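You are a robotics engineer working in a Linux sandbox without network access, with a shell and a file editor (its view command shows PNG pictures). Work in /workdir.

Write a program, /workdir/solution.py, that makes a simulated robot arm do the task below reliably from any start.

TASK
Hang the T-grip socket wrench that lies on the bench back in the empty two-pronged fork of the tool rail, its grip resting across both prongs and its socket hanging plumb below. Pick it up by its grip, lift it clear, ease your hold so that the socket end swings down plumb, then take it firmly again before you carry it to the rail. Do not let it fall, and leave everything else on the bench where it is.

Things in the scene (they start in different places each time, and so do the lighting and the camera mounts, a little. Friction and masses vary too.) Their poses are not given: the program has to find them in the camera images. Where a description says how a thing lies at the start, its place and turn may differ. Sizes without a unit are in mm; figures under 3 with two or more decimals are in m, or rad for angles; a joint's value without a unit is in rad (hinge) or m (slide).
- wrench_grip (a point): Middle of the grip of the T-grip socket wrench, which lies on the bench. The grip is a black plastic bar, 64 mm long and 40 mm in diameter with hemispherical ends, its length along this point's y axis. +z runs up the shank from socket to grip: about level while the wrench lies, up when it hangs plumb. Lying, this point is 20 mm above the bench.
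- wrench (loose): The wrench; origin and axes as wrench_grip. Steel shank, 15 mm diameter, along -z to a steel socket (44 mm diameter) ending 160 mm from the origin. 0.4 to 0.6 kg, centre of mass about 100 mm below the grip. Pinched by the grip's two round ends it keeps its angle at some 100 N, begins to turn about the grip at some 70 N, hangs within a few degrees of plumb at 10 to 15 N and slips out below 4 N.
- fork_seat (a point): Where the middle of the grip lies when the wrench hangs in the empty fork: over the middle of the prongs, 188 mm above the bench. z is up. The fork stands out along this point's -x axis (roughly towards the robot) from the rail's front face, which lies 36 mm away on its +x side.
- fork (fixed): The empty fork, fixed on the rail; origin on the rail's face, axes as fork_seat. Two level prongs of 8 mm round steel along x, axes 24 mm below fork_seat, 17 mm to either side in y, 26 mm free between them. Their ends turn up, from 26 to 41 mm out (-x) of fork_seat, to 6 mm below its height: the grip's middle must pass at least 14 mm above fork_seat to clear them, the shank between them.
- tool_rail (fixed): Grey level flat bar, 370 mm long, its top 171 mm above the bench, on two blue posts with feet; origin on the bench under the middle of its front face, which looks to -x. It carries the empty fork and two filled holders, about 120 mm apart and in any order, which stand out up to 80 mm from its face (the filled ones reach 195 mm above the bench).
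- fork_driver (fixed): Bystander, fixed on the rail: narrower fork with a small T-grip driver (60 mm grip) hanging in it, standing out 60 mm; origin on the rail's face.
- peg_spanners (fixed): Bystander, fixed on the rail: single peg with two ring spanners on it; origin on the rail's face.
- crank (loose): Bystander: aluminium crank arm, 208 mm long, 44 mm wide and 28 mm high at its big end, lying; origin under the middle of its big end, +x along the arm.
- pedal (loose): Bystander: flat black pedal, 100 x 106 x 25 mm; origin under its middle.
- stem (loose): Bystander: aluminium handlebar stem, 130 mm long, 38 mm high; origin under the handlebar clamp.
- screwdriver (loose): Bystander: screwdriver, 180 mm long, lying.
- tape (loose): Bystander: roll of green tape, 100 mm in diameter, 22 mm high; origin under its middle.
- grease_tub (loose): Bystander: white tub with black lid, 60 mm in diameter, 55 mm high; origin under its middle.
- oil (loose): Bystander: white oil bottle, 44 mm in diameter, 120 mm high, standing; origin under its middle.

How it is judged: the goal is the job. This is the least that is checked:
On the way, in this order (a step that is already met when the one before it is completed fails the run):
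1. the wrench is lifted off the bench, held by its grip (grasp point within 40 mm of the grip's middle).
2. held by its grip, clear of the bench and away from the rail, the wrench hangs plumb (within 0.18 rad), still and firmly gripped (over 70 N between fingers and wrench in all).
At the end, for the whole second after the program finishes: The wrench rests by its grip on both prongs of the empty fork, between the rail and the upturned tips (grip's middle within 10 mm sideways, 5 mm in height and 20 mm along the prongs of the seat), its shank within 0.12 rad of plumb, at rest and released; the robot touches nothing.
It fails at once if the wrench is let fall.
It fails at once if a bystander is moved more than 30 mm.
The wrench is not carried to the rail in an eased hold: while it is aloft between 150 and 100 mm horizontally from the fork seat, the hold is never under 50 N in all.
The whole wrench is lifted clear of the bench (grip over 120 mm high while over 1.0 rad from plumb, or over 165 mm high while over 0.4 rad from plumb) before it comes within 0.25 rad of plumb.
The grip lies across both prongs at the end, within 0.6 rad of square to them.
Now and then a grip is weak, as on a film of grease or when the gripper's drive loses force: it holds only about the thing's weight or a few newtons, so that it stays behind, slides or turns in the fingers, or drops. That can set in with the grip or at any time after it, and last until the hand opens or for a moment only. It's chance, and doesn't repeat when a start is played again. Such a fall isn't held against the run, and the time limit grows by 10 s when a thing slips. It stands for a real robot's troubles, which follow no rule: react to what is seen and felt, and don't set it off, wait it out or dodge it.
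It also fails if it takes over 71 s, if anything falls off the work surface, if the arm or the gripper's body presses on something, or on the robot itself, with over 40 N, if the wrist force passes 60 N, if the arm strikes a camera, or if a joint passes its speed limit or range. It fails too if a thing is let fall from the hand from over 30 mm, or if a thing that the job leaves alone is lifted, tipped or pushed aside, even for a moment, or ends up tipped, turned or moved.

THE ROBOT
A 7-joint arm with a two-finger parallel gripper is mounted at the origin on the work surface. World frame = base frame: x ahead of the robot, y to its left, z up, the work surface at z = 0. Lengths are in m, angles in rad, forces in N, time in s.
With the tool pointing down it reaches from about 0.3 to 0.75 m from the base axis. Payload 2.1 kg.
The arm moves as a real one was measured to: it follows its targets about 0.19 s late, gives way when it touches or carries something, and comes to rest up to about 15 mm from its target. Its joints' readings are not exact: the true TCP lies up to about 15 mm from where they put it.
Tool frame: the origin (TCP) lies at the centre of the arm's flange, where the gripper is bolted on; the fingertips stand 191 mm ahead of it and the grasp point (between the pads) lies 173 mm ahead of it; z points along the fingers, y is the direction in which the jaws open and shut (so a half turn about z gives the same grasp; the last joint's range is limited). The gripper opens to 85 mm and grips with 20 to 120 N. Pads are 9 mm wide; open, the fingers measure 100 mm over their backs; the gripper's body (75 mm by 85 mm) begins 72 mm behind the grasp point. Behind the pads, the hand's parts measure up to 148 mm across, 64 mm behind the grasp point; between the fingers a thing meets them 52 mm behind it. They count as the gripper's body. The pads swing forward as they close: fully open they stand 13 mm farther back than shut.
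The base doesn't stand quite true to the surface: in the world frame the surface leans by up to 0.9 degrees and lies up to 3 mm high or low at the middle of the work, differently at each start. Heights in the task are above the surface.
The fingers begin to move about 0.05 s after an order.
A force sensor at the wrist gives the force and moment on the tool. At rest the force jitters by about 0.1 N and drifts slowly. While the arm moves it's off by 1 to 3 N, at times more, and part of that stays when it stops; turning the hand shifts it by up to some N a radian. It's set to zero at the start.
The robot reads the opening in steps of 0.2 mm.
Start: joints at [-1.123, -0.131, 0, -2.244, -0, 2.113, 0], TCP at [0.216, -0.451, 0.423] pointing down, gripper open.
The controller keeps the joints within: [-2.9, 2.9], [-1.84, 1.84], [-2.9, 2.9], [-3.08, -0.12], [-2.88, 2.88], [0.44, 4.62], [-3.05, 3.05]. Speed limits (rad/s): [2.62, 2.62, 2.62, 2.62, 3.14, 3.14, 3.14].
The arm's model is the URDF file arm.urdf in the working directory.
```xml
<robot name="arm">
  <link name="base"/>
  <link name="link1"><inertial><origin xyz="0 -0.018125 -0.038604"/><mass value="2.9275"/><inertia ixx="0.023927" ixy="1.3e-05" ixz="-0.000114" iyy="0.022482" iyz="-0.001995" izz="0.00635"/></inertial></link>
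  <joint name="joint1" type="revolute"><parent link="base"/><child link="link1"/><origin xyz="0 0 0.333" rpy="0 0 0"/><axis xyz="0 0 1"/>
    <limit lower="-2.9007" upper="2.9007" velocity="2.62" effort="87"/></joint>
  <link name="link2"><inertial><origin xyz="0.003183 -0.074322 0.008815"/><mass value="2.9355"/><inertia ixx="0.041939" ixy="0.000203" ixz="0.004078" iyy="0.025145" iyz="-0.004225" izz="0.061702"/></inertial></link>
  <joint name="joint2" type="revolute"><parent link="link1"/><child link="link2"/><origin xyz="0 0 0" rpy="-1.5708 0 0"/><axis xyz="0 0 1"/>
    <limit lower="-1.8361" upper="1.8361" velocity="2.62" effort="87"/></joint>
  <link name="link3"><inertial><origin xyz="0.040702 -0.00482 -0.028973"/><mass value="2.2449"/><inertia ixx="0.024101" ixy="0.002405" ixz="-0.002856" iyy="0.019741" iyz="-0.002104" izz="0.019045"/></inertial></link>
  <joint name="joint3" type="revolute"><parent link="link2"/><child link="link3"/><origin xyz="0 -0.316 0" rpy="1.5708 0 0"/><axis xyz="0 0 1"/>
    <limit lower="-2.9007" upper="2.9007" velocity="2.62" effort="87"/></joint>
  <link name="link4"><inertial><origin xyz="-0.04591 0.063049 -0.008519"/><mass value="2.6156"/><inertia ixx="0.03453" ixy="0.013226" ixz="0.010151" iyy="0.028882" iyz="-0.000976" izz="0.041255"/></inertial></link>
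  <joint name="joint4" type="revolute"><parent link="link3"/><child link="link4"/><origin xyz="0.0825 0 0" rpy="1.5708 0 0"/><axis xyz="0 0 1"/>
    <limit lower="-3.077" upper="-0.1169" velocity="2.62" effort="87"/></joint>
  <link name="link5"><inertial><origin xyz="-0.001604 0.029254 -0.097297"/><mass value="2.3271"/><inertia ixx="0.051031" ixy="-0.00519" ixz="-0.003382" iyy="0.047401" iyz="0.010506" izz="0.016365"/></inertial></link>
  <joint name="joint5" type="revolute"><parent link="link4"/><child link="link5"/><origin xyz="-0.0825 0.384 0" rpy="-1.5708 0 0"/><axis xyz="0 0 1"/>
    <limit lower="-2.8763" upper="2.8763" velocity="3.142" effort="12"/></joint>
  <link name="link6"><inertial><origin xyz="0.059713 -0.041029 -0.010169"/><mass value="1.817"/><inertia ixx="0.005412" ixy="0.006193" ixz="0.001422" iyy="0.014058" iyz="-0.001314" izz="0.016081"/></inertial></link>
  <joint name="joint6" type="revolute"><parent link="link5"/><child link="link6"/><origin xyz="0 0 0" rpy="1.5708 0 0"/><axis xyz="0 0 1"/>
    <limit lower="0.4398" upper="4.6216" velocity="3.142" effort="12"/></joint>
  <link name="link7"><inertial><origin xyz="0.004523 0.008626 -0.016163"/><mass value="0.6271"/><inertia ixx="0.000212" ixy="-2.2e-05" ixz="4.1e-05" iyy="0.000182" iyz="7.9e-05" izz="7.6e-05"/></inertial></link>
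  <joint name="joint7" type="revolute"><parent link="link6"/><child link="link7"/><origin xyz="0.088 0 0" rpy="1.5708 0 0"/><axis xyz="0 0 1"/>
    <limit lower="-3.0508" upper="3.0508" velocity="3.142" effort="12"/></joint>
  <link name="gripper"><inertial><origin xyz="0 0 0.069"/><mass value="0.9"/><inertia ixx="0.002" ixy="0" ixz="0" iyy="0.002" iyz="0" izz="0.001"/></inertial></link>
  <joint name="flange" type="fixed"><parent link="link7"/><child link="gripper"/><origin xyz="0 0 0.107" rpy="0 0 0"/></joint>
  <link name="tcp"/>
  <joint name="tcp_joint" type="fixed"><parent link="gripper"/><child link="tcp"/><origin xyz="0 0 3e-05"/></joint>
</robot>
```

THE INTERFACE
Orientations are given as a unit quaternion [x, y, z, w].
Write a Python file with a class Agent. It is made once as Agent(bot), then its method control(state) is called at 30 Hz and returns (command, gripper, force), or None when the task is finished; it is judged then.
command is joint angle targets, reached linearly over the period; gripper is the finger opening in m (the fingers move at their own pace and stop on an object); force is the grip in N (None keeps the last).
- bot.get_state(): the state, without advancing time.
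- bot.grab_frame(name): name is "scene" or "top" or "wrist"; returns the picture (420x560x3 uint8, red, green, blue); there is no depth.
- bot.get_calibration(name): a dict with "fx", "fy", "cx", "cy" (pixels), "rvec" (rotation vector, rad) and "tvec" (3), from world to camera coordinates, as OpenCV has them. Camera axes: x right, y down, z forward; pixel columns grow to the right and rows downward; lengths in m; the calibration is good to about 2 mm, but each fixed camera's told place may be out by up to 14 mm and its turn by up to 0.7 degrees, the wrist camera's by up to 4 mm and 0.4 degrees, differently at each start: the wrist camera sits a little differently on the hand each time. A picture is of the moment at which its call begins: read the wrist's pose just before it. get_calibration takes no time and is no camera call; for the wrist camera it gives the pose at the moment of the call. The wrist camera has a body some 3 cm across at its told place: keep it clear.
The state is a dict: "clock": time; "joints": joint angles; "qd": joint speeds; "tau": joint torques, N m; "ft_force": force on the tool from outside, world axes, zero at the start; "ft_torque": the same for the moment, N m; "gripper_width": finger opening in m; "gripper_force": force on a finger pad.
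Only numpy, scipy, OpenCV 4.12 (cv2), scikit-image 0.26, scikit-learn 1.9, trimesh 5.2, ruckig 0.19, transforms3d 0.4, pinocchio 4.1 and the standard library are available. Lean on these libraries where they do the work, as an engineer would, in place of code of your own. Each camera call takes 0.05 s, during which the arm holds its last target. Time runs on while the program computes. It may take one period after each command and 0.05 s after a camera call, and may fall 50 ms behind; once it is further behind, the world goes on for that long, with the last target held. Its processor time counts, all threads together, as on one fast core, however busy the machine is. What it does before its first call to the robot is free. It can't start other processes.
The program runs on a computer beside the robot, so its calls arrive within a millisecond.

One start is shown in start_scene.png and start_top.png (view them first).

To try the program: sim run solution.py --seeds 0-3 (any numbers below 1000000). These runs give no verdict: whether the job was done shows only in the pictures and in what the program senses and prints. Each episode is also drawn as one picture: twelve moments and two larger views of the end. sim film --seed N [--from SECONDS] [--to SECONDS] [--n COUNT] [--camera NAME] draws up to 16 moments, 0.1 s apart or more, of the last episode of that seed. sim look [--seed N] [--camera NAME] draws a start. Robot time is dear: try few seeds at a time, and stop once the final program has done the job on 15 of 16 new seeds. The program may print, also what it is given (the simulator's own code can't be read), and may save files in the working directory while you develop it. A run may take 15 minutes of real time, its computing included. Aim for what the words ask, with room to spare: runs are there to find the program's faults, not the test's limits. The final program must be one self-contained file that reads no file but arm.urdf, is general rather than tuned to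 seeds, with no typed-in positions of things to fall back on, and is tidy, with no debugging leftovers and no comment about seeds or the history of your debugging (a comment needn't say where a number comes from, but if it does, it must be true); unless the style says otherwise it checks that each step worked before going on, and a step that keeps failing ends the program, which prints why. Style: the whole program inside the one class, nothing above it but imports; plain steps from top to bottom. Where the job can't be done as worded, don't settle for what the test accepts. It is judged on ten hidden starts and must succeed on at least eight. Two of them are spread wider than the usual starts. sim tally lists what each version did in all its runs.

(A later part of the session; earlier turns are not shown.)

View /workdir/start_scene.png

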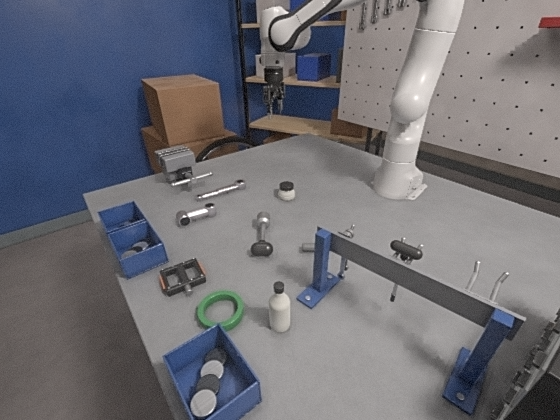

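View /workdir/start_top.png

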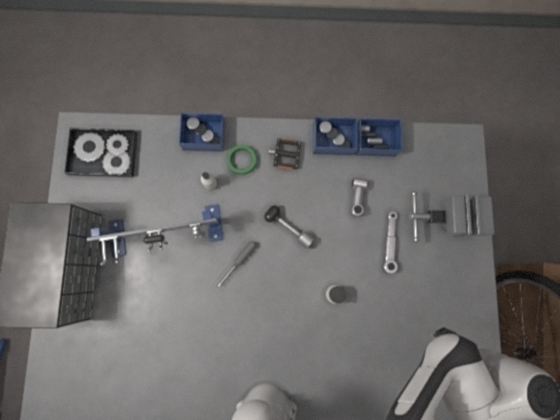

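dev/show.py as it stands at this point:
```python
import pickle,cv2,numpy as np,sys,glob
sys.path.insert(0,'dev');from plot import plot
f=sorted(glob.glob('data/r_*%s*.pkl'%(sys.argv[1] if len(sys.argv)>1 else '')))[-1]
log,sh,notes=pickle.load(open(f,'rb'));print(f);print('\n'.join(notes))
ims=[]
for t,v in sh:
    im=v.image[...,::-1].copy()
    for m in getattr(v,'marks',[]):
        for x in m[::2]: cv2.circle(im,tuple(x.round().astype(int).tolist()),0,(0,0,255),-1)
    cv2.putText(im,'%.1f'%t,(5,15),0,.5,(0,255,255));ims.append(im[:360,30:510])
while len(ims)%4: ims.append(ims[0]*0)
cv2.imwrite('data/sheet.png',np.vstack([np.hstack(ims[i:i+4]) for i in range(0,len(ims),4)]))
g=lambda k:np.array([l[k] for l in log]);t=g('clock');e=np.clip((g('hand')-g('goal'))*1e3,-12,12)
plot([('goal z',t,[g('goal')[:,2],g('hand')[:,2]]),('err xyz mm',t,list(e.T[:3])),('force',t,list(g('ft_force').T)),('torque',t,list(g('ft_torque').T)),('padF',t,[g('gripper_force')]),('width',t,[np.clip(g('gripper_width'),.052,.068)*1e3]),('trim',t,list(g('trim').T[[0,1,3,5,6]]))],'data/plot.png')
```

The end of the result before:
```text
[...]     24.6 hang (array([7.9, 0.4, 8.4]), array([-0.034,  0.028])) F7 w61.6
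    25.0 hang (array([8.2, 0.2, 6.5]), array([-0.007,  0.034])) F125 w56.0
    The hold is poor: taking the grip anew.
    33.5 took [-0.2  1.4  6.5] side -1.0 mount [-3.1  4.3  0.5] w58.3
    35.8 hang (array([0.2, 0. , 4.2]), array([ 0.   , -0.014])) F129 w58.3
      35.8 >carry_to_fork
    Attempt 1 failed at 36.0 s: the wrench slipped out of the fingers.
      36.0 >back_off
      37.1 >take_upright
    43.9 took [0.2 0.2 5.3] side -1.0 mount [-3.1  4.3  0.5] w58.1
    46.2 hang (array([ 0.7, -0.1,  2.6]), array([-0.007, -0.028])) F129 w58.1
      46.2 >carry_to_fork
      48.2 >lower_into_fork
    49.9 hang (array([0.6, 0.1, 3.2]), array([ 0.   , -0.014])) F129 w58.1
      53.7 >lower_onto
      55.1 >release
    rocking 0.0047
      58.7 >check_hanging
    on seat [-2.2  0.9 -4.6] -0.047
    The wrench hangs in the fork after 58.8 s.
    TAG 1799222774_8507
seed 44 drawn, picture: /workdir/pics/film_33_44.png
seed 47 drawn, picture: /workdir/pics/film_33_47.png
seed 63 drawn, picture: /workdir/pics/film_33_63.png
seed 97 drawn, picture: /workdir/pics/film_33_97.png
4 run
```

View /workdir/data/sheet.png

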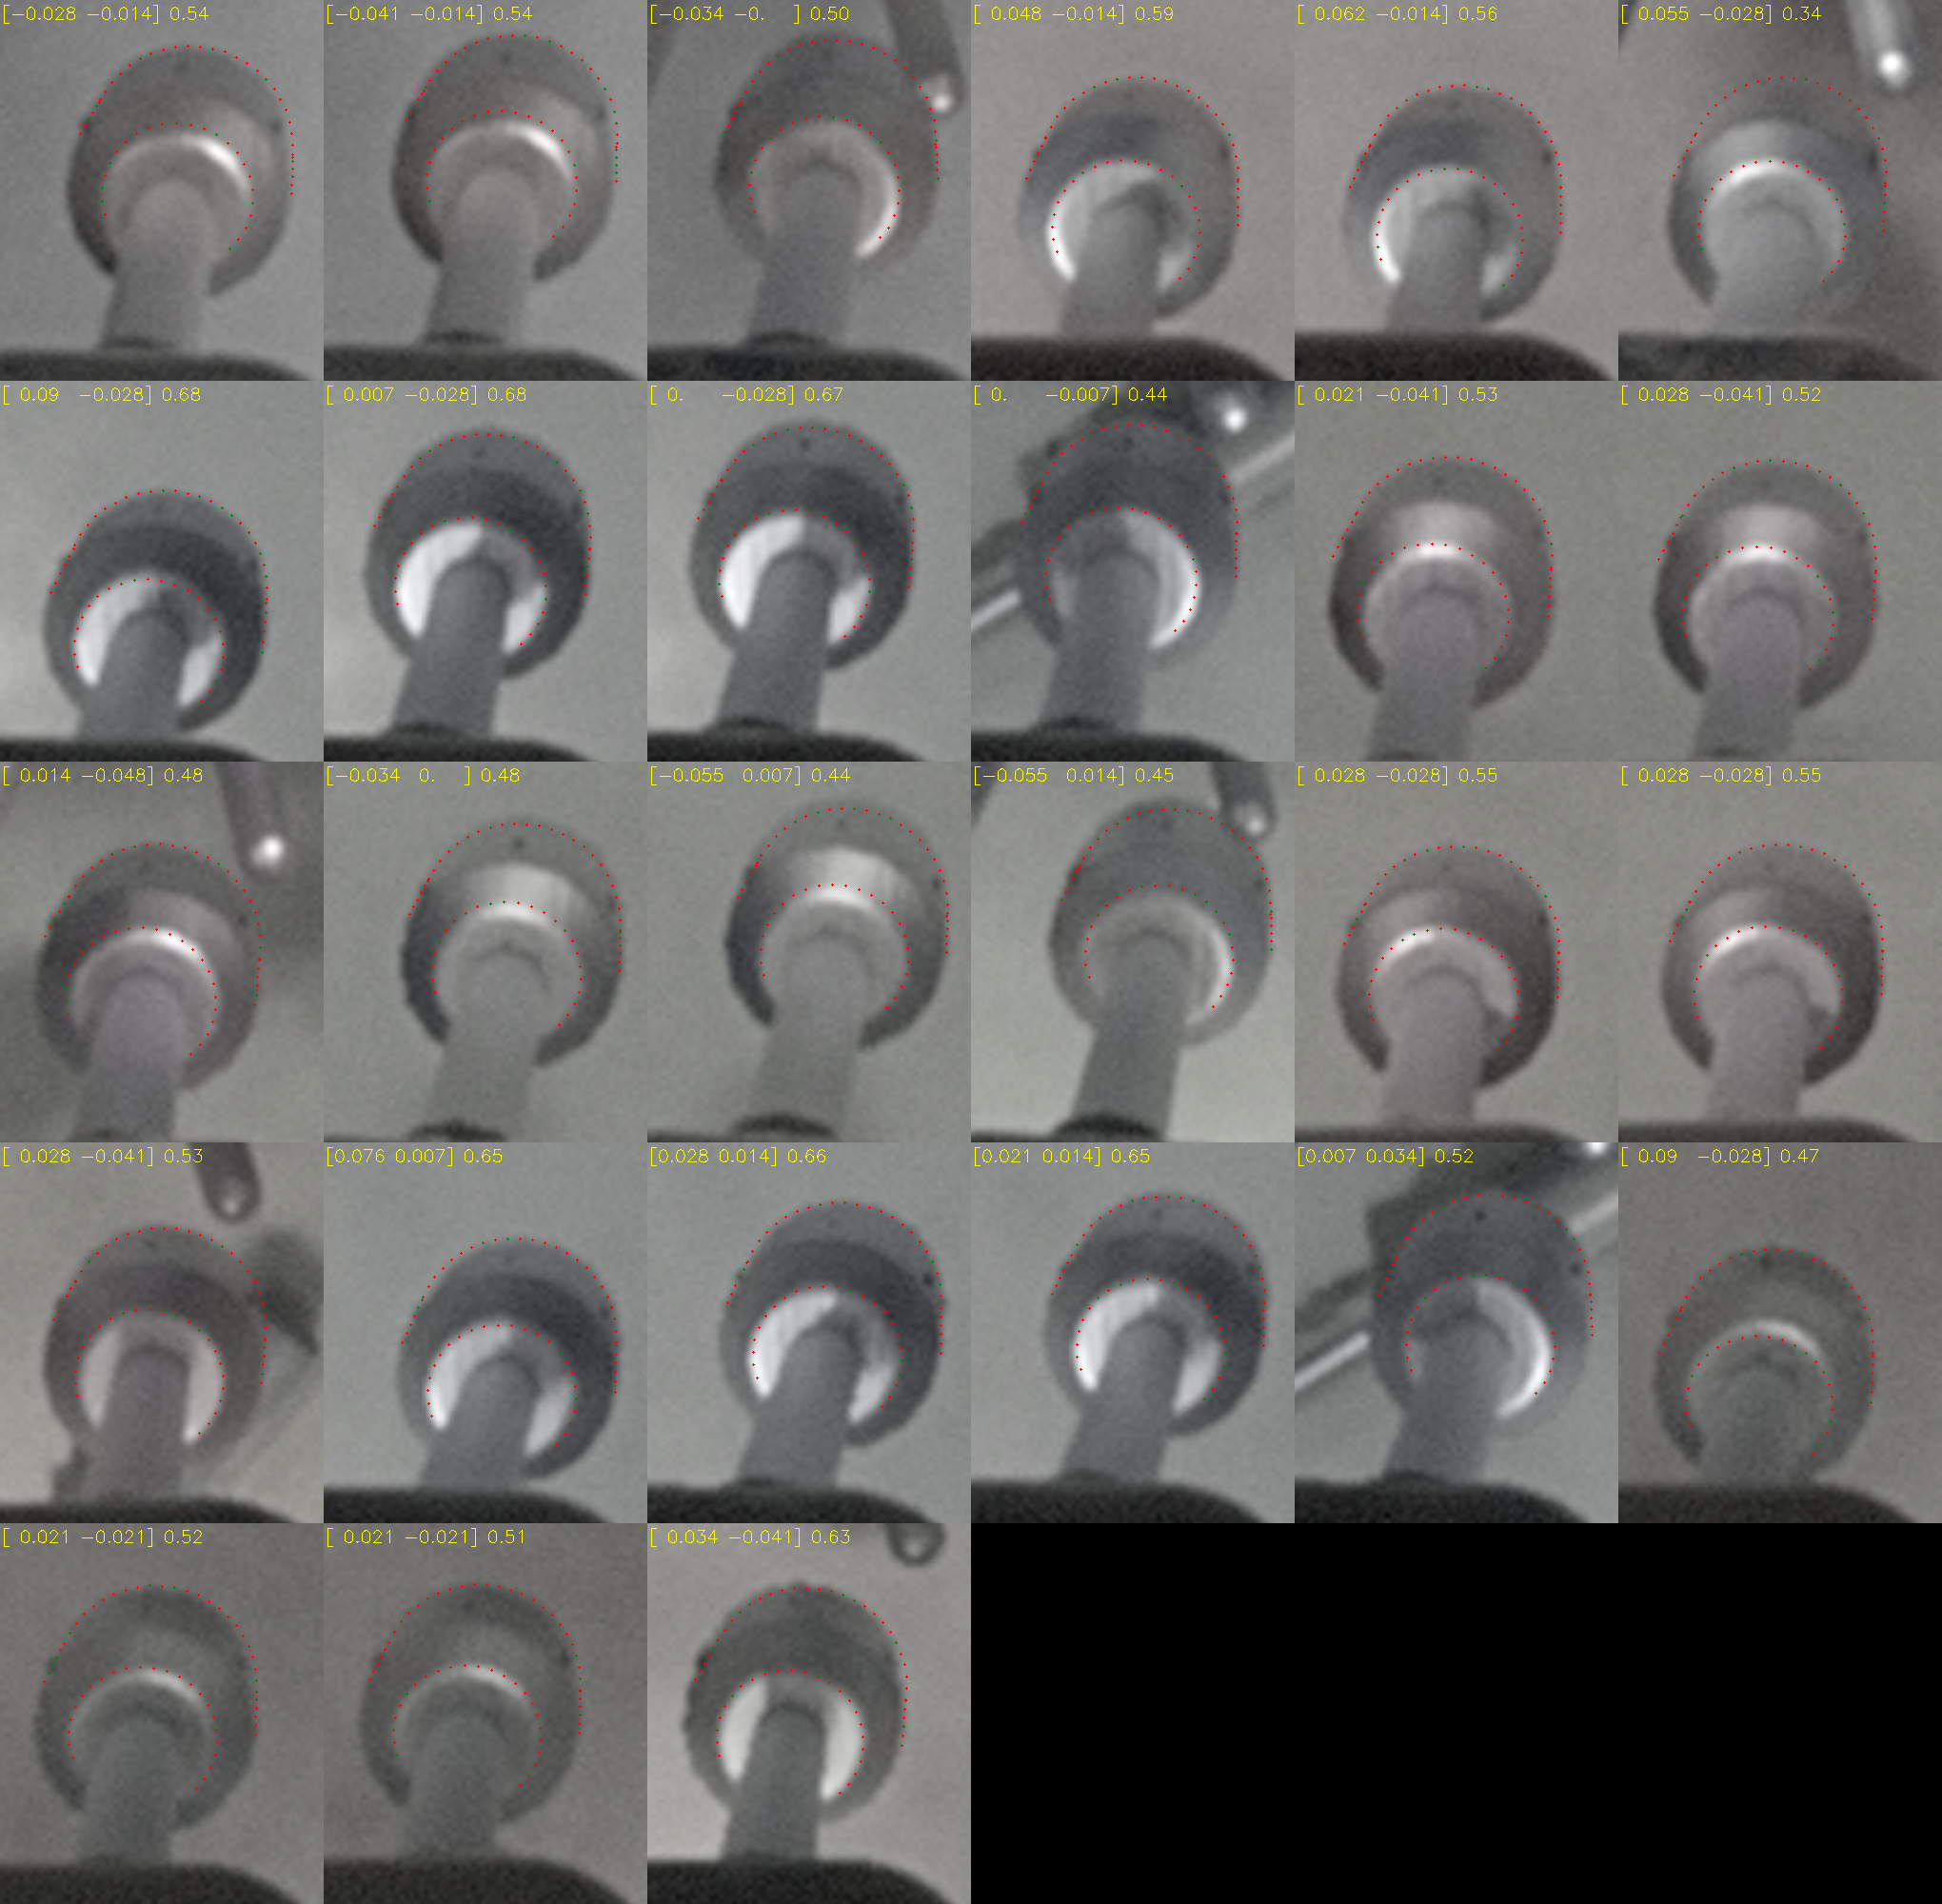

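```bash
cd /workdir && python dev/show.py 1799222749 | sed -n '/back_off/,/lower_onto/p'; cp data/sheet.png data/sheet0.png; python dev/show.py 1799222774 | head -30; python - <<'E'
import pickle,glob,numpy as np
log,sh,notes=pickle.load(open(glob.glob('/workdir/data/r_1799222774*')[0],'rb'))
for l in log:
    if 10.9<l['clock']<12 or 16<l['clock']<21:
        if round(l['clock']*30)%3==0: print('%.1f'%l['clock'],(l['hand']-l['goal']).round(4),l['ft_force'].round(1),l['ft_torque'].round(2),'%.0f %.1f'%(l['gripper_force'],l['gripper_width']*1e3))
E
```

View /workdir/data/sheet.png

View /workdir/data/sheet0.png

```text
 30.6 >back_off
 32.2 find_grip [0.3885 0.1216 0.1677 3.3328] (array([   4.6,    4.6, -106.9]), '')
 32.2 >take_upright
 33.4 find_grip [0.3765 0.1333 0.1695 3.3091] (array([  8.9, -14.9, -46.3]), '')
 36.0 find_grip [0.3805 0.1268 0.171  3.3297] (array([-2.1,  7.1,  7.1]), '')
 38.5 find_grip [0.3804 0.1271 0.1709 3.3257] (array([-1.1, -0.3,  5.3]), '')
 39.3 find_grip [0.3803 0.1272 0.1709 3.3231] (array([-0.1, -0.3,  5.4]), '')
 41.7 guess grip_outline 0.54
 41.7 fit grip_outline [0.3746 0.1267 0.2354 3.3498] q0.88 inhand [ 4.1 -0.4  1.4] 0.022 
 41.7 guess socket_outline 0.27
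 41.7 hang namespace(grip=array([ 0.0041, -0.0004,  0.0014]), lean=array([-0.0414,  0.    ])) F136.1 w0.0569
 41.7 >lower_into_fork
 42.5 guess fork_outline 0.52
 42.5 fit fork_outline [0.474  0.1438 0.191  0.1861] q0.79 inhand [-81.6  -1.2 -41.5] 0.009 
 42.5 guess grip_outline 0.43
 42.5 fit grip_outline [0.3884 0.1277 0.2332 3.3802] q0.82 inhand [ 5.9 -0.4  1. ] 0.061 
 42.5 guess socket_outline 0.28
 42.5 hang namespace(grip=array([ 0.0059, -0.0004,  0.0011]), lean=array([-0.0966,  0.    ])) F127.1 w0.0565
 46.5 >lower_onto
data/r_1799222774_8507.pkl
  0.0 guess pad_outline 0.70
  0.0 fit pad_outline [ 0.2141 -0.4556  0.2494 -1.123 ] q0.98 inhand [ 3.1 -4.3 -0.5] -0.000 
  0.0 >find_fork
  3.2 guess fork_outline 0.38
  3.2 fit fork_outline [0.479  0.375  0.1886 0.3975] q0.73 inhand [ -79.5 -136.  -113.2] 0.089 
  3.2 >find_wrench
  4.8 find_grip [ 0.5299 -0.1179  0.0208 -1.6643] (array([   6.2,    8.8, -251.5]), '')
  6.1 find_grip [ 0.5291 -0.1191  0.0254 -1.6538] (array([   0.2,   -5. , -102.5]), '')
  6.1 >pick_up
  7.9 find_grip [ 0.5283 -0.1195  0.0272 -1.6423] (array([  1. ,   5. , -47.4]), '')
 11.2 find_grip [ 0.5282 -0.1193  0.0274 -1.6566] (array([0.7, 0.8, 7.4]), '')
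 11.8 >lift_clear
 15.7 >swing_plumb
 22.0 guess grip_outline 0.56
 22.0 fit grip_outline [ 0.5183 -0.1567  0.3088  1.3293] q0.95 inhand [7.7 0.5 8.7] -0.083 
 22.0 guess socket_outline 0.48
 22.0 hang namespace(grip=array([0.0075, 0.0004, 0.0088]), lean=array([-0.0552,  0.0276])) F7.9 w0.0616
 24.6 guess grip_outline 0.57
 24.6 fit grip_outline [ 0.5197 -0.1539  0.3097  1.3383] q0.92 inhand [8.1 0.4 8.3] -0.084 
 24.6 guess socket_outline 0.53
 24.6 hang namespace(grip=array([0.0079, 0.0004, 0.0084]), lean=array([-0.0345,  0.0276])) F7.4 w0.0616
 25.0 guess grip_outline 0.42
 25.0 fit grip_outline [ 0.5213 -0.1509  0.3071  1.3471] q0.80 inhand [8.3 0.2 6.4] -0.081 
 25.0 guess socket_outline 0.58
 25.0 hang namespace(grip=array([0.0082, 0.0002, 0.0065]), lean=array([-0.0069,  0.0345])) F124.6 w0.0560
 25.0 >renew_hold
 26.1 >set_down
 26.1 >lower_onto
 27.8 find_grip [ 0.5081 -0.1506  0.1677  1.3529] (array([ 7.9, 11.7,  9.4]), '')
11.0 [ 0.0004 -0.0005 -0.0027 -0.    ] [-2.4 -2.4  0.1] [-0.07  0.09  0.08] 0 85.0
11.1 [ 0.0005 -0.0005 -0.0025 -0.    ] [-2.8 -2.3 -0.1] [-0.08  0.09  0.08] 0 85.0
11.2 [ 0.0008 -0.0006 -0.0021 -0.    ] [-2.7 -2.7 -0.1] [-0.06  0.07  0.08] 0 85.0
11.3 [ 0.0008 -0.0006 -0.002  -0.    ] [-2.7 -2.6 -0.1] [-0.07  0.06  0.08] 0 83.7
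11.4 [ 0.0008 -0.0006 -0.0019 -0.    ] [-2.6 -2.4 -0.3] [-0.07  0.08  0.08] 0 69.0
11.5 [ 0.0011 -0.0007  0.0004 -0.    ] [-3.1 -3.  -0.7] [-0.2   0.2   0.02] 128 58.5
11.6 [ 0.001  -0.0007  0.0012  0.0003] [-2.4 -2.9 -2.3] [-0.15  0.02  0.1 ] 128 58.5
11.7 [ 0.001  -0.0007  0.0011  0.0007] [-2.5 -2.6 -1.9] [-0.08  0.03  0.09] 128 58.5
11.8 [ 0.001  -0.0007  0.0011  0.0008] [-2.3 -2.7 -2. ] [-0.12 -0.    0.11] 128 58.5
11.9 [ 0.001  -0.0007  0.0003  0.0009] [-2.3 -2.8 -1.8] [-0.1   0.03  0.1 ] 128 58.5
16.0 [-0.0045 -0.0045 -0.0017 -0.0091] [-2.5 -2.6 -5.2] [ 0.34 -0.07  0.1 ] 139 57.5
16.1 [-0.0031 -0.0025 -0.0008 -0.0119] [-2.6 -2.3 -5. ] [ 0.32 -0.08  0.09] 139 57.5
16.2 [-0.0024  0.0006 -0.0005 -0.0123] [-2.4 -2.1 -5.2] [ 0.32 -0.08  0.1 ] 139 57.5
16.3 [-0.0029  0.0024 -0.0003 -0.0122] [-2.7 -1.8 -4.8] [ 0.19 -0.05  0.1 ] 139 57.5
16.4 [-0.0041  0.0021 -0.0001 -0.012 ] [-2.5 -2.6 -5.2] [-0.03 -0.    0.08] 139 57.5
16.5 [-0.0055  0.0005  0.0001 -0.0115] [-2.9 -2.8 -5.3] [-0.29  0.04  0.1 ] 139 57.5
16.6 [-0.0065 -0.001   0.0003 -0.0104] [-2.5 -3.5 -6.1] [-0.51  0.07  0.09] 139 57.5
16.7 [-0.0071 -0.0019  0.0003 -0.0086] [-2.6 -3.6 -5.7] [-0.7   0.12  0.11] 139 57.5
16.8 [-0.007  -0.0027  0.0001 -0.0064] [-2.4 -3.5 -5.9] [-0.88  0.13  0.1 ] 139 57.5
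16.9 [-0.0065 -0.0037 -0.0006 -0.0043] [-2.5 -3.8 -6. ] [-1.01  0.15  0.11] 139 57.5
17.0 [-0.0054 -0.0045 -0.0015 -0.0021] [-2.7 -3.8 -6.2] [-1.13  0.15  0.11] 139 57.5
17.1 [-0.0041 -0.0047 -0.0021  0.0004] [-2.7 -3.8 -6.1] [-1.19  0.17  0.1 ] 120 58.3
17.2 [-0.0027 -0.004  -0.0018  0.003 ] [-2.8 -3.4 -6.3] [-1.14  0.13  0.1 ] 102 58.9
17.3 [-0.0019 -0.0031 -0.0007  0.0051] [-2.5 -3.9 -5.8] [-1.14  0.14  0.1 ] 87 59.5
17.4 [-0.0012 -0.0024  0.0005  0.0073] [-2.5 -4.  -5.5] [-1.18  0.18  0.04] 72 60.1
17.5 [-0.0006 -0.0016  0.0013  0.0094] [-2.8 -3.5 -6.1] [-1.17  0.14  0.11] 65 60.3
17.6 [-0.0002 -0.0007  0.0015  0.0111] [-2.6 -3.5 -6.1] [-1.24  0.09  0.11] 63 60.3
17.7 [ 0.     -0.0001  0.0016  0.0124] [-2.7 -3.8 -6. ] [-1.36  0.14  0.08] 57 60.4
17.8 [0.0001 0.0002 0.0016 0.0128] [-2.9 -3.5 -6.1] [-1.33  0.15  0.13] 50 60.6
17.9 [0.0001 0.0002 0.0015 0.0128] [-2.7 -3.8 -6.1] [-1.36  0.15  0.08] 43 60.8
18.0 [0.0001 0.0002 0.0013 0.0128] [-2.8 -3.3 -6.3] [-1.39  0.16  0.1 ] 37 60.8
18.1 [0.0001 0.0002 0.001  0.0128] [-2.8 -3.1 -6.4] [-1.35  0.18  0.11] 30 61.0
18.2 [0.0001 0.0002 0.0006 0.0129] [-2.6 -2.9 -6.3] [-1.38  0.18  0.11] 25 61.2
18.3 [0.     0.0002 0.0003 0.0129] [-2.7 -3.3 -6.2] [-1.43  0.17  0.1 ] 22 61.4
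18.4 [ 0.      0.0002 -0.      0.0129] [-2.7 -3.6 -6. ] [-1.55  0.18  0.1 ] 21 61.4
18.5 [ 0.      0.0002 -0.0002  0.0128] [-2.7 -3.6 -6.2] [-1.55  0.17  0.09] 18 61.6
18.6 [ 0.      0.0002 -0.0003  0.012 ] [-2.8 -3.3 -6.1] [-1.46  0.15  0.09] 18 61.6
18.7 [ 0.      0.0002 -0.0004  0.0104] [-2.9 -3.3 -6.1] [-1.44  0.16  0.09] 18 61.6
18.8 [ 0.      0.0002 -0.0004  0.0092] [-2.8 -3.2 -5.9] [-1.48  0.17  0.1 ] 18 61.6
18.9 [ 0.0001  0.0002 -0.0004  0.0087] [-3.  -3.4 -6.2] [-1.52  0.22  0.13] 18 61.6
19.0 [ 0.0011 -0.0007 -0.0004  0.0063] [-2.9 -3.4 -6.2] [-1.54  0.22  0.12] 18 61.6
19.1 [ 0.0032 -0.0018 -0.0002  0.0014] [-2.7 -3.7 -6.2] [-1.47  0.19  0.1 ] 18 61.6
19.2 [ 0.0052 -0.003  -0.0001 -0.0007] [-2.6 -3.9 -6.5] [-1.41  0.18  0.09] 18 61.6
19.3 [ 0.0071 -0.0029  0.0001 -0.0009] [-2.8 -4.1 -6.1] [-1.32  0.15  0.08] 18 61.6
19.4 [ 0.0084 -0.0015  0.0005 -0.0006] [-2.8 -3.4 -5.7] [-1.21  0.14  0.09] 17 61.6
19.5 [ 0.0089 -0.0001  0.0011 -0.0006] [-3.1 -3.7 -5.2] [-1.08  0.12  0.1 ] 17 61.6
19.6 [ 0.0088  0.0008  0.0017 -0.0015] [-2.8 -2.6 -5.8] [-0.94  0.11  0.1 ] 16 61.6
19.7 [ 0.0083  0.0014  0.002  -0.0028] [-2.7 -2.6 -5.5] [-0.77  0.09  0.09] 15 61.6
19.8 [ 0.0078  0.0019  0.0021 -0.0044] [-2.9 -2.4 -5.3] [-0.61  0.08  0.09] 13 61.6
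19.9 [ 0.0073  0.0024  0.002  -0.0058] [-2.4 -2.8 -5.2] [-0.47  0.08  0.09] 13 61.6
20.0 [ 0.0069  0.0028  0.002  -0.0073] [-2.7 -3.  -5.3] [-0.38  0.03  0.09] 12 61.6
20.1 [ 0.0066  0.0029  0.0021 -0.0087] [-2.7 -2.7 -5.3] [-0.28  0.04  0.09] 12 61.6
20.2 [ 0.0063  0.0029  0.0023 -0.0102] [-3.  -2.6 -5.4] [-0.17  0.03  0.09] 12 61.6
20.3 [ 0.0061  0.0032  0.0027 -0.0115] [-2.8 -2.6 -5.5] [-0.04  0.03  0.09] 11 61.6
20.4 [ 0.006   0.0043  0.0031 -0.0122] [-2.2 -1.9 -5.3] [ 0.1  -0.02  0.08] 10 61.6
20.5 [ 0.006   0.0058  0.0035 -0.0125] [-2.4 -1.6 -5.1] [ 0.22 -0.    0.09] 9 61.6
20.6 [ 0.0056  0.0062  0.0036 -0.0129] [-2.6 -1.6 -5.5] [ 0.3  -0.03  0.09] 8 61.6
20.7 [ 0.0047  0.0057  0.0035 -0.0126] [-2.8 -2.  -5.2] [ 0.27 -0.01  0.08] 8 61.6
20.8 [ 0.0038  0.0055  0.0031 -0.0122] [-2.5 -2.1 -5.1] [0.24 0.   0.08] 8 61.6
20.9 [ 0.0026  0.0043  0.0024 -0.0145] [-2.7 -2.2 -5.2] [0.19 0.02 0.08] 8 61.6
```

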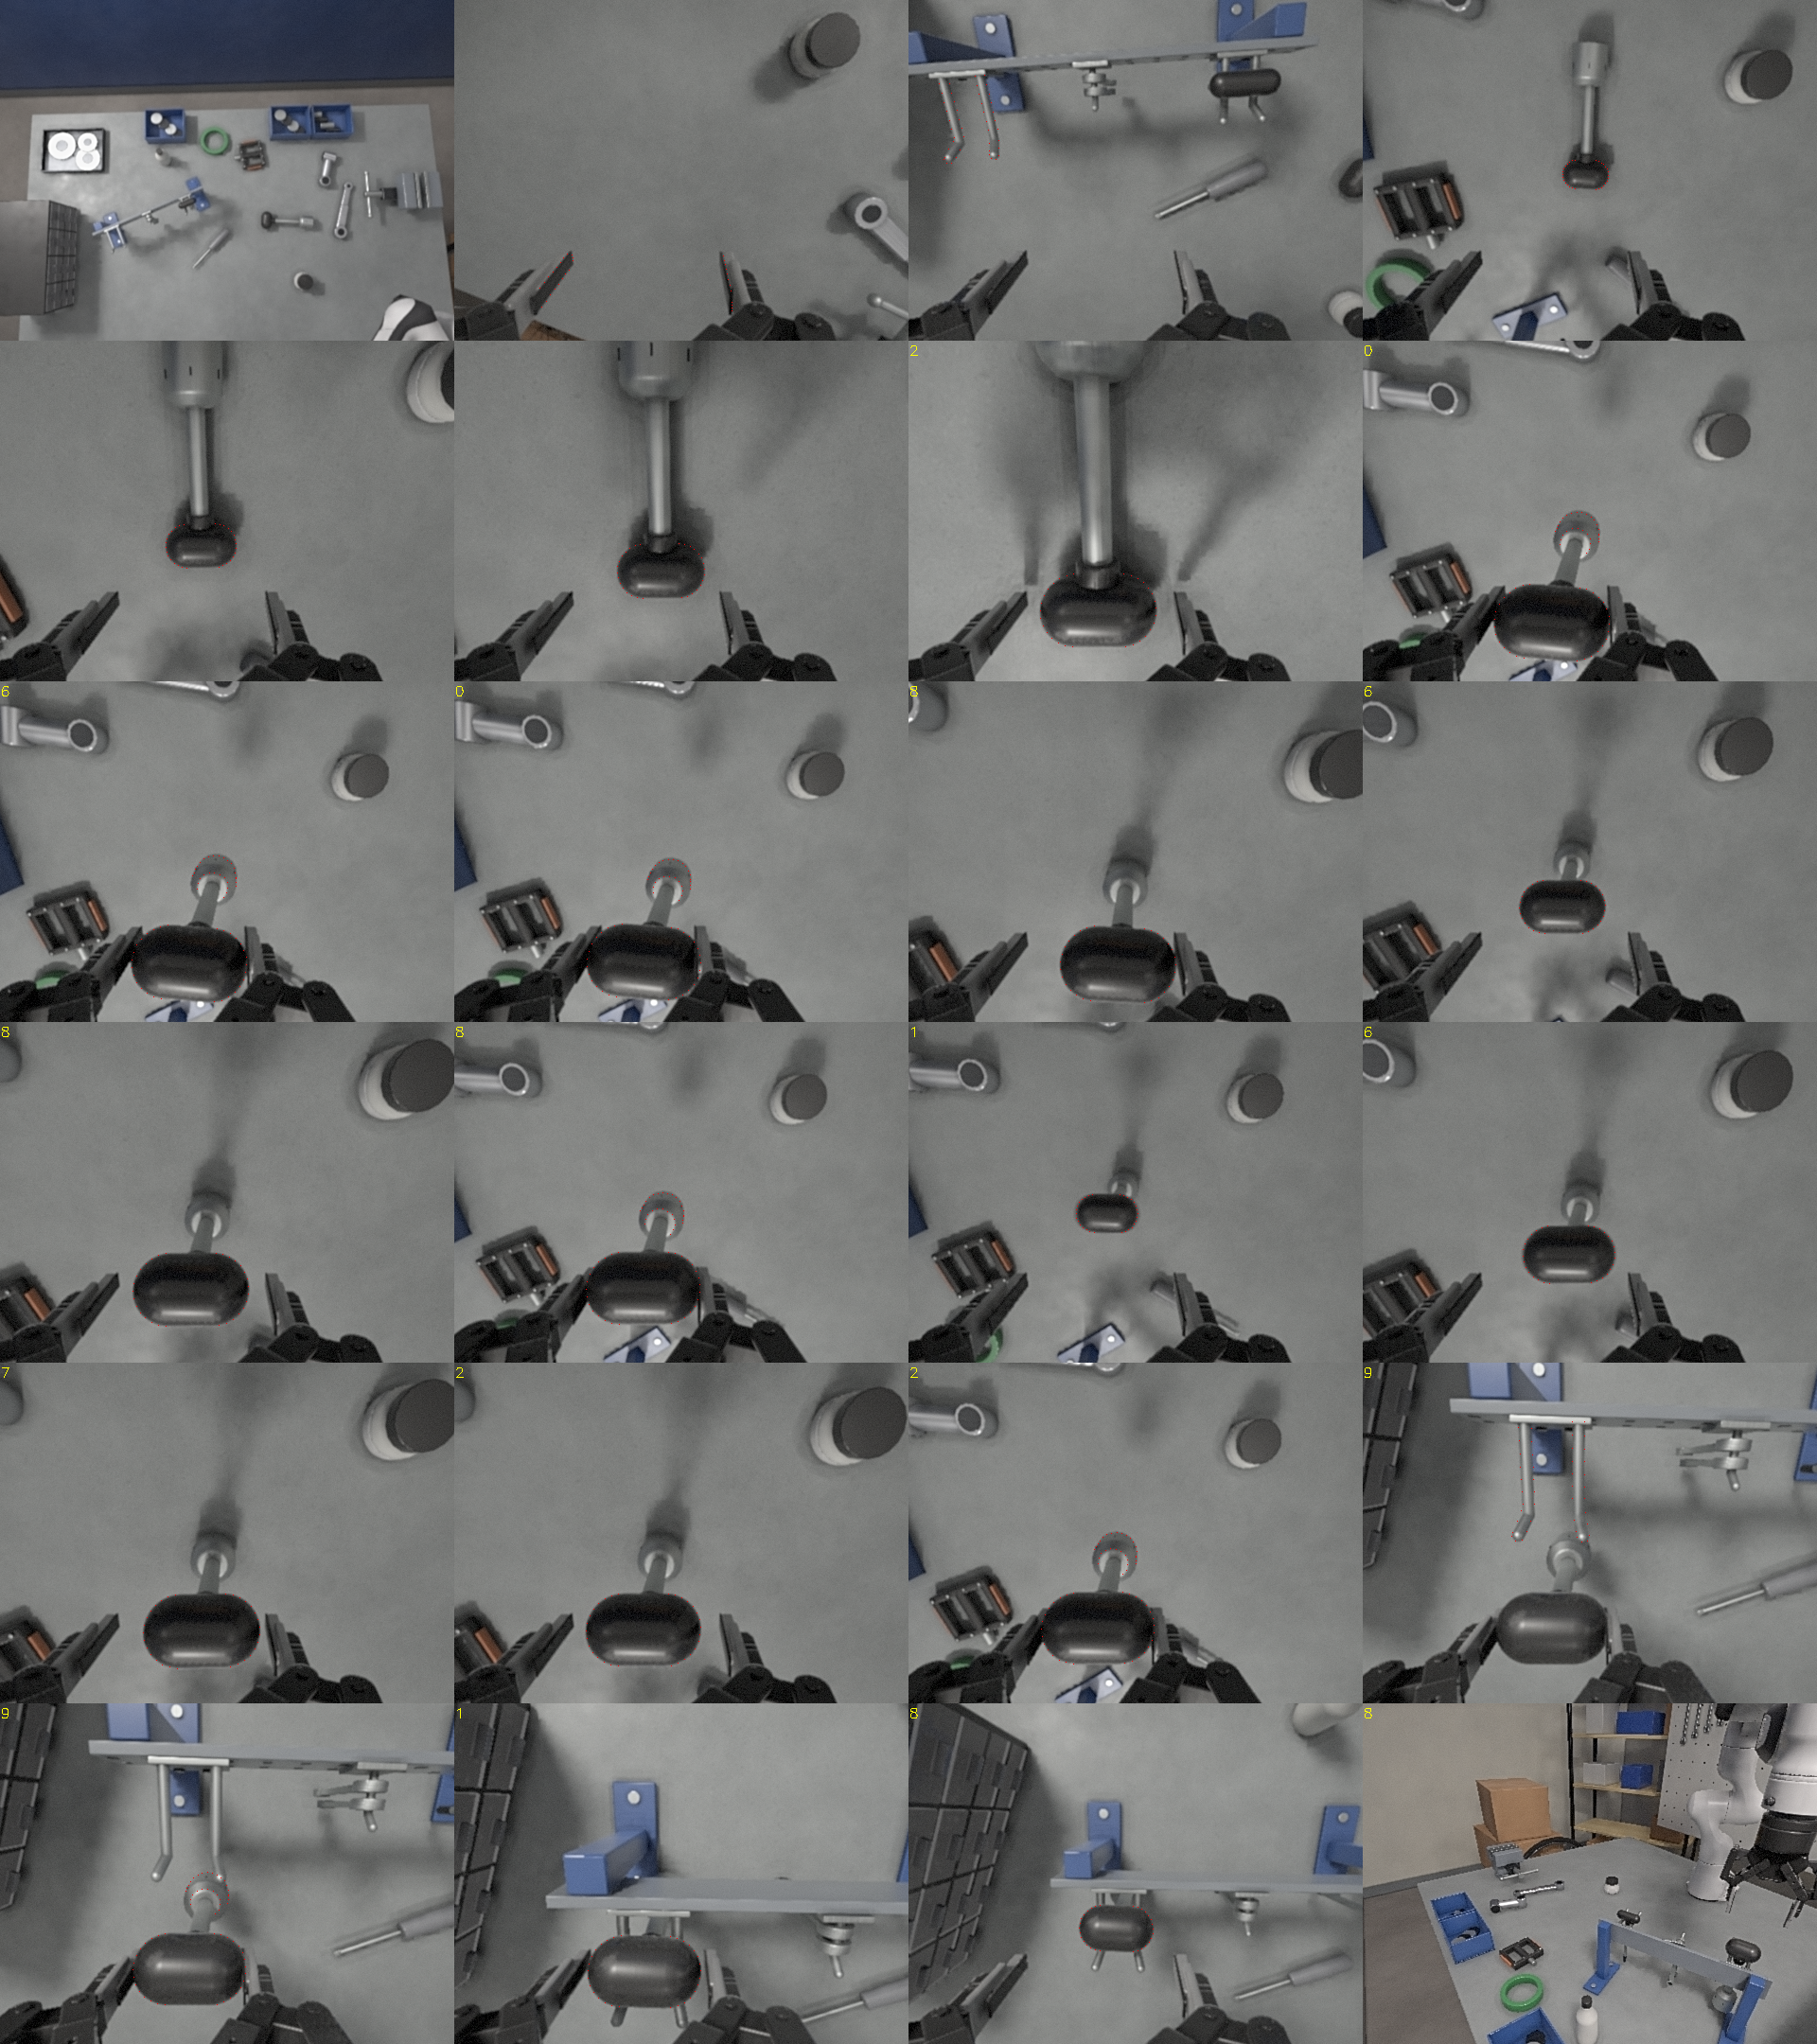

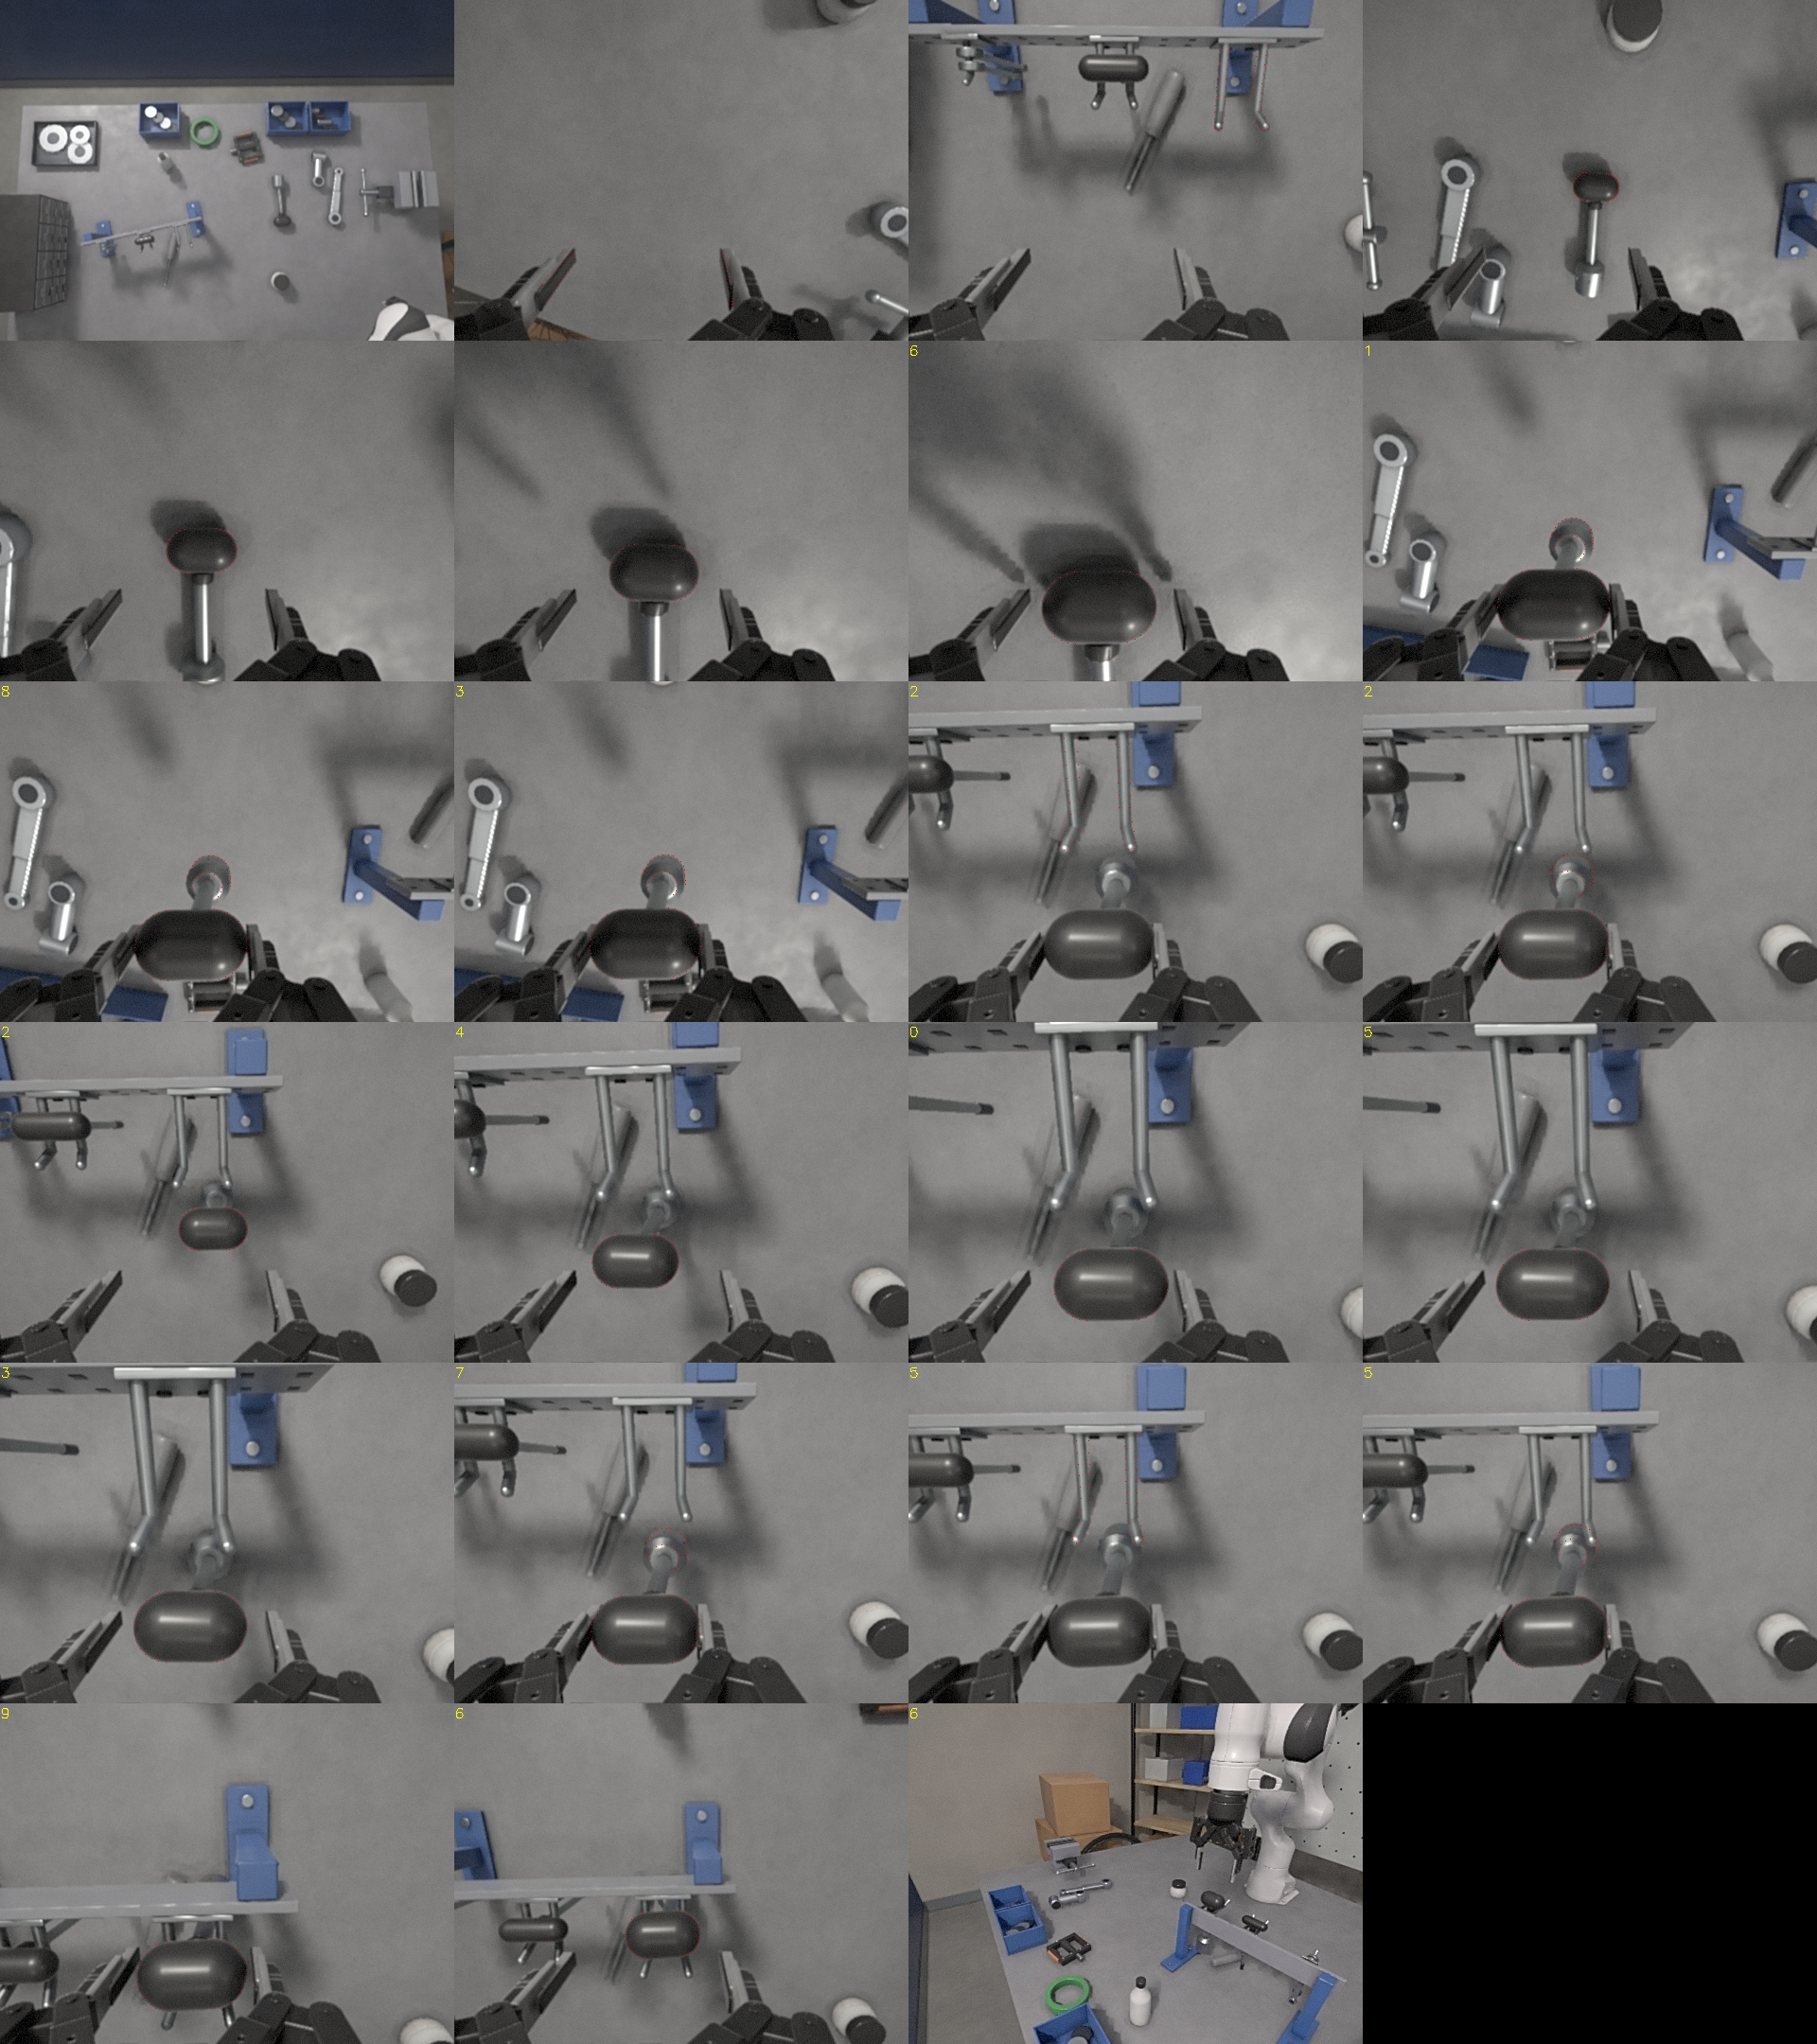

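```bash
cd /workdir && python - <<'E'
import pickle,glob,numpy as np
np.set_printoptions(suppress=True,linewidth=200)
for tag,a,b in (('1799222774',11.9,16),('1799222749',39.2,43)):
    log,sh,notes=pickle.load(open(glob.glob('/workdir/data/r_%s*'%tag)[0],'rb'));p=None
    for i,l in enumerate(log):
        if a<l['clock']<b and (i%6==0 or abs(l['gripper_force']-log[i-1]['gripper_force'])>.7): print('%.2f'%l['clock'],l['hand'].round(3),l['ft_force'].round(1),l['ft_torque'].round(2),'%.0f %.1f'%(l['gripper_force'],l['gripper_width']*1e3))
    print()
E
```

```text
12.07 [ 0.529 -0.12   0.023  1.501] [-1.8 -2.7 -1.8] [-0.09 -0.14  0.17] 128 58.5
12.28 [ 0.526 -0.119  0.023  1.502] [-2.  -2.5 -2. ] [-0.1  -0.13  0.17] 128 58.5
12.47 [ 0.523 -0.119  0.032  1.502] [-2.9 -2.2 -5.2] [ 0.24 -0.07  0.11] 129 58.5
12.68 [ 0.522 -0.118  0.047  1.502] [-2.7 -2.5 -4.7] [ 0.38 -0.07  0.09] 129 58.3
12.88 [ 0.522 -0.119  0.058  1.502] [-2.6 -2.6 -4.6] [ 0.37 -0.09  0.1 ] 129 58.3
13.07 [ 0.521 -0.118  0.059  1.502] [-2.4 -2.6 -5.2] [ 0.41 -0.07  0.09] 129 58.3
13.28 [ 0.522 -0.119  0.062  1.502] [-2.6 -2.5 -6.2] [ 0.44 -0.04  0.09] 129 58.3
13.47 [ 0.529 -0.12   0.081  1.502] [-2.2 -2.4 -6.4] [ 0.43 -0.06  0.09] 129 58.3
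13.68 [ 0.534 -0.121  0.113  1.502] [-2.3 -2.9 -5.1] [ 0.41 -0.03  0.09] 129 58.3
13.88 [ 0.533 -0.121  0.145  1.502] [-2.1 -2.8 -3.8] [0.42 0.02 0.09] 129 58.3
13.91 [ 0.533 -0.121  0.151  1.501] [-3.  -1.8 -3. ] [ 0.55  0.58 -0.25] 139 57.5
14.07 [ 0.531 -0.121  0.176  1.501] [-2.3 -2.3 -5. ] [0.36 0.03 0.09] 139 57.5
14.28 [ 0.53  -0.12   0.206  1.501] [-2.3 -2.8 -5.1] [0.41 0.   0.09] 139 57.5
14.47 [ 0.528 -0.12   0.236  1.501] [-2.7 -2.7 -5.5] [0.39 0.01 0.08] 139 57.5
14.68 [ 0.527 -0.12   0.266  1.501] [-2.2 -2.7 -5. ] [0.41 0.   0.09] 139 57.5
14.88 [ 0.526 -0.119  0.291  1.501] [-2.9 -2.7 -4.3] [0.38 0.01 0.08] 139 57.5
15.07 [ 0.525 -0.119  0.303  1.501] [-2.5 -2.6 -4.6] [0.39 0.02 0.09] 139 57.5
15.28 [ 0.524 -0.12   0.303  1.5  ] [-2.2 -2.4 -5.4] [ 0.47 -0.02  0.1 ] 139 57.5
15.47 [ 0.521 -0.129  0.301  1.481] [-2.  -2.3 -5.6] [ 0.52 -0.09  0.1 ] 139 57.5
15.68 [ 0.515 -0.151  0.295  1.438] [-3.2 -3.  -6.2] [ 0.32 -0.02  0.08] 139 57.5
15.88 [ 0.514 -0.164  0.296  1.414] [-3.  -3.6 -5.3] [ 0.25 -0.03  0.08] 139 57.5

39.39 [0.38  0.127 0.166 3.325] [-0.4 -1.2 -0. ] [-0.05 -0.05  0.03] 0 83.7
39.52 [0.38  0.127 0.166 3.325] [-1.1 -0.3  0.9] [0.28 0.06 0.03] 1 64.2
39.56 [0.381 0.127 0.167 3.325] [ 0.4 -1.6  1.5] [-0.53 -0.2   0.02] 80 60.1
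39.59 [0.382 0.127 0.167 3.325] [-0.7 -1.  -2. ] [0.1  0.03 0.04] 129 58.3
39.62 [0.381 0.127 0.167 3.325] [-0.9 -0.8  7.6] [ 0.13 -0.02  0.03] 130 58.3
39.66 [0.382 0.127 0.167 3.325] [-0.2 -1.   0.7] [-0.08 -0.13  0.03] 129 58.3
39.79 [0.382 0.127 0.167 3.325] [-0.4 -1.1  1.4] [-0.07 -0.06  0.03] 129 58.3
39.99 [0.382 0.127 0.167 3.325] [-0.5 -1.1  1.3] [-0.04 -0.07  0.03] 129 58.3
40.19 [0.382 0.127 0.168 3.325] [-1.  -1.3 -4.8] [-0.09  0.07  0.03] 129 58.3
40.39 [0.386 0.129 0.178 3.326] [-0.6 -1.  -4.6] [-0.06 -0.06  0.03] 129 58.3
40.59 [0.387 0.13  0.204 3.327] [-1.1 -1.9 -3.9] [-0.07 -0.03  0.03] 129 58.3
40.79 [0.387 0.13  0.23  3.327] [-0.9 -0.7 -2.5] [-0.06 -0.01  0.03] 129 58.3
40.99 [0.385 0.129 0.238 3.328] [-0.9 -1.5 -3.5] [-0.08  0.02  0.04] 129 58.3
41.19 [0.383 0.128 0.237 3.328] [-0.8 -0.9 -4.2] [-0.07 -0.01  0.02] 129 58.3
41.39 [0.381 0.128 0.236 3.328] [-0.7 -1.3 -4.4] [-0.08 -0.03  0.03] 129 58.3
41.59 [0.38  0.127 0.235 3.328] [-0.6 -1.1 -4. ] [-0.07 -0.05  0.03] 129 58.3
41.69 [0.379 0.127 0.234 3.328] [-0.6 -1.3 -4. ] [-0.06 -0.13  0.04] 127 58.3
41.73 [0.378 0.127 0.233 3.328] [-2.1 -0.7 -4.8] [0.05 0.41 0.03] 136 56.9
41.81 [0.378 0.127 0.233 3.328] [-0.6 -1.1 -4.4] [-0.02 -0.17  0.03] 127 56.5
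41.84 [0.378 0.127 0.233 3.328] [-0.5 -1.4 -4.2] [-0.07 -0.11  0.04] 127 56.5
42.04 [0.378 0.127 0.232 3.327] [-1.4 -1.5 -4.6] [-0.1   0.1   0.02] 127 56.5
42.24 [0.386 0.128 0.233 3.323] [-0.8 -1.2 -3.9] [-0.06 -0.03  0.03] 127 56.5
42.44 [0.393 0.128 0.233 3.319] [-0.7 -1.2 -4.2] [-0.08 -0.05  0.03] 127 56.5
42.74 [0.395 0.129 0.231 3.319] [-0.8 -1.3 -4.1] [-0.07 -0.03  0.02] 127 56.5
42.94 [0.396 0.129 0.231 3.319] [-0.9 -1.5 -4.2] [-0.07  0.02  0.04] 127 56.5
```

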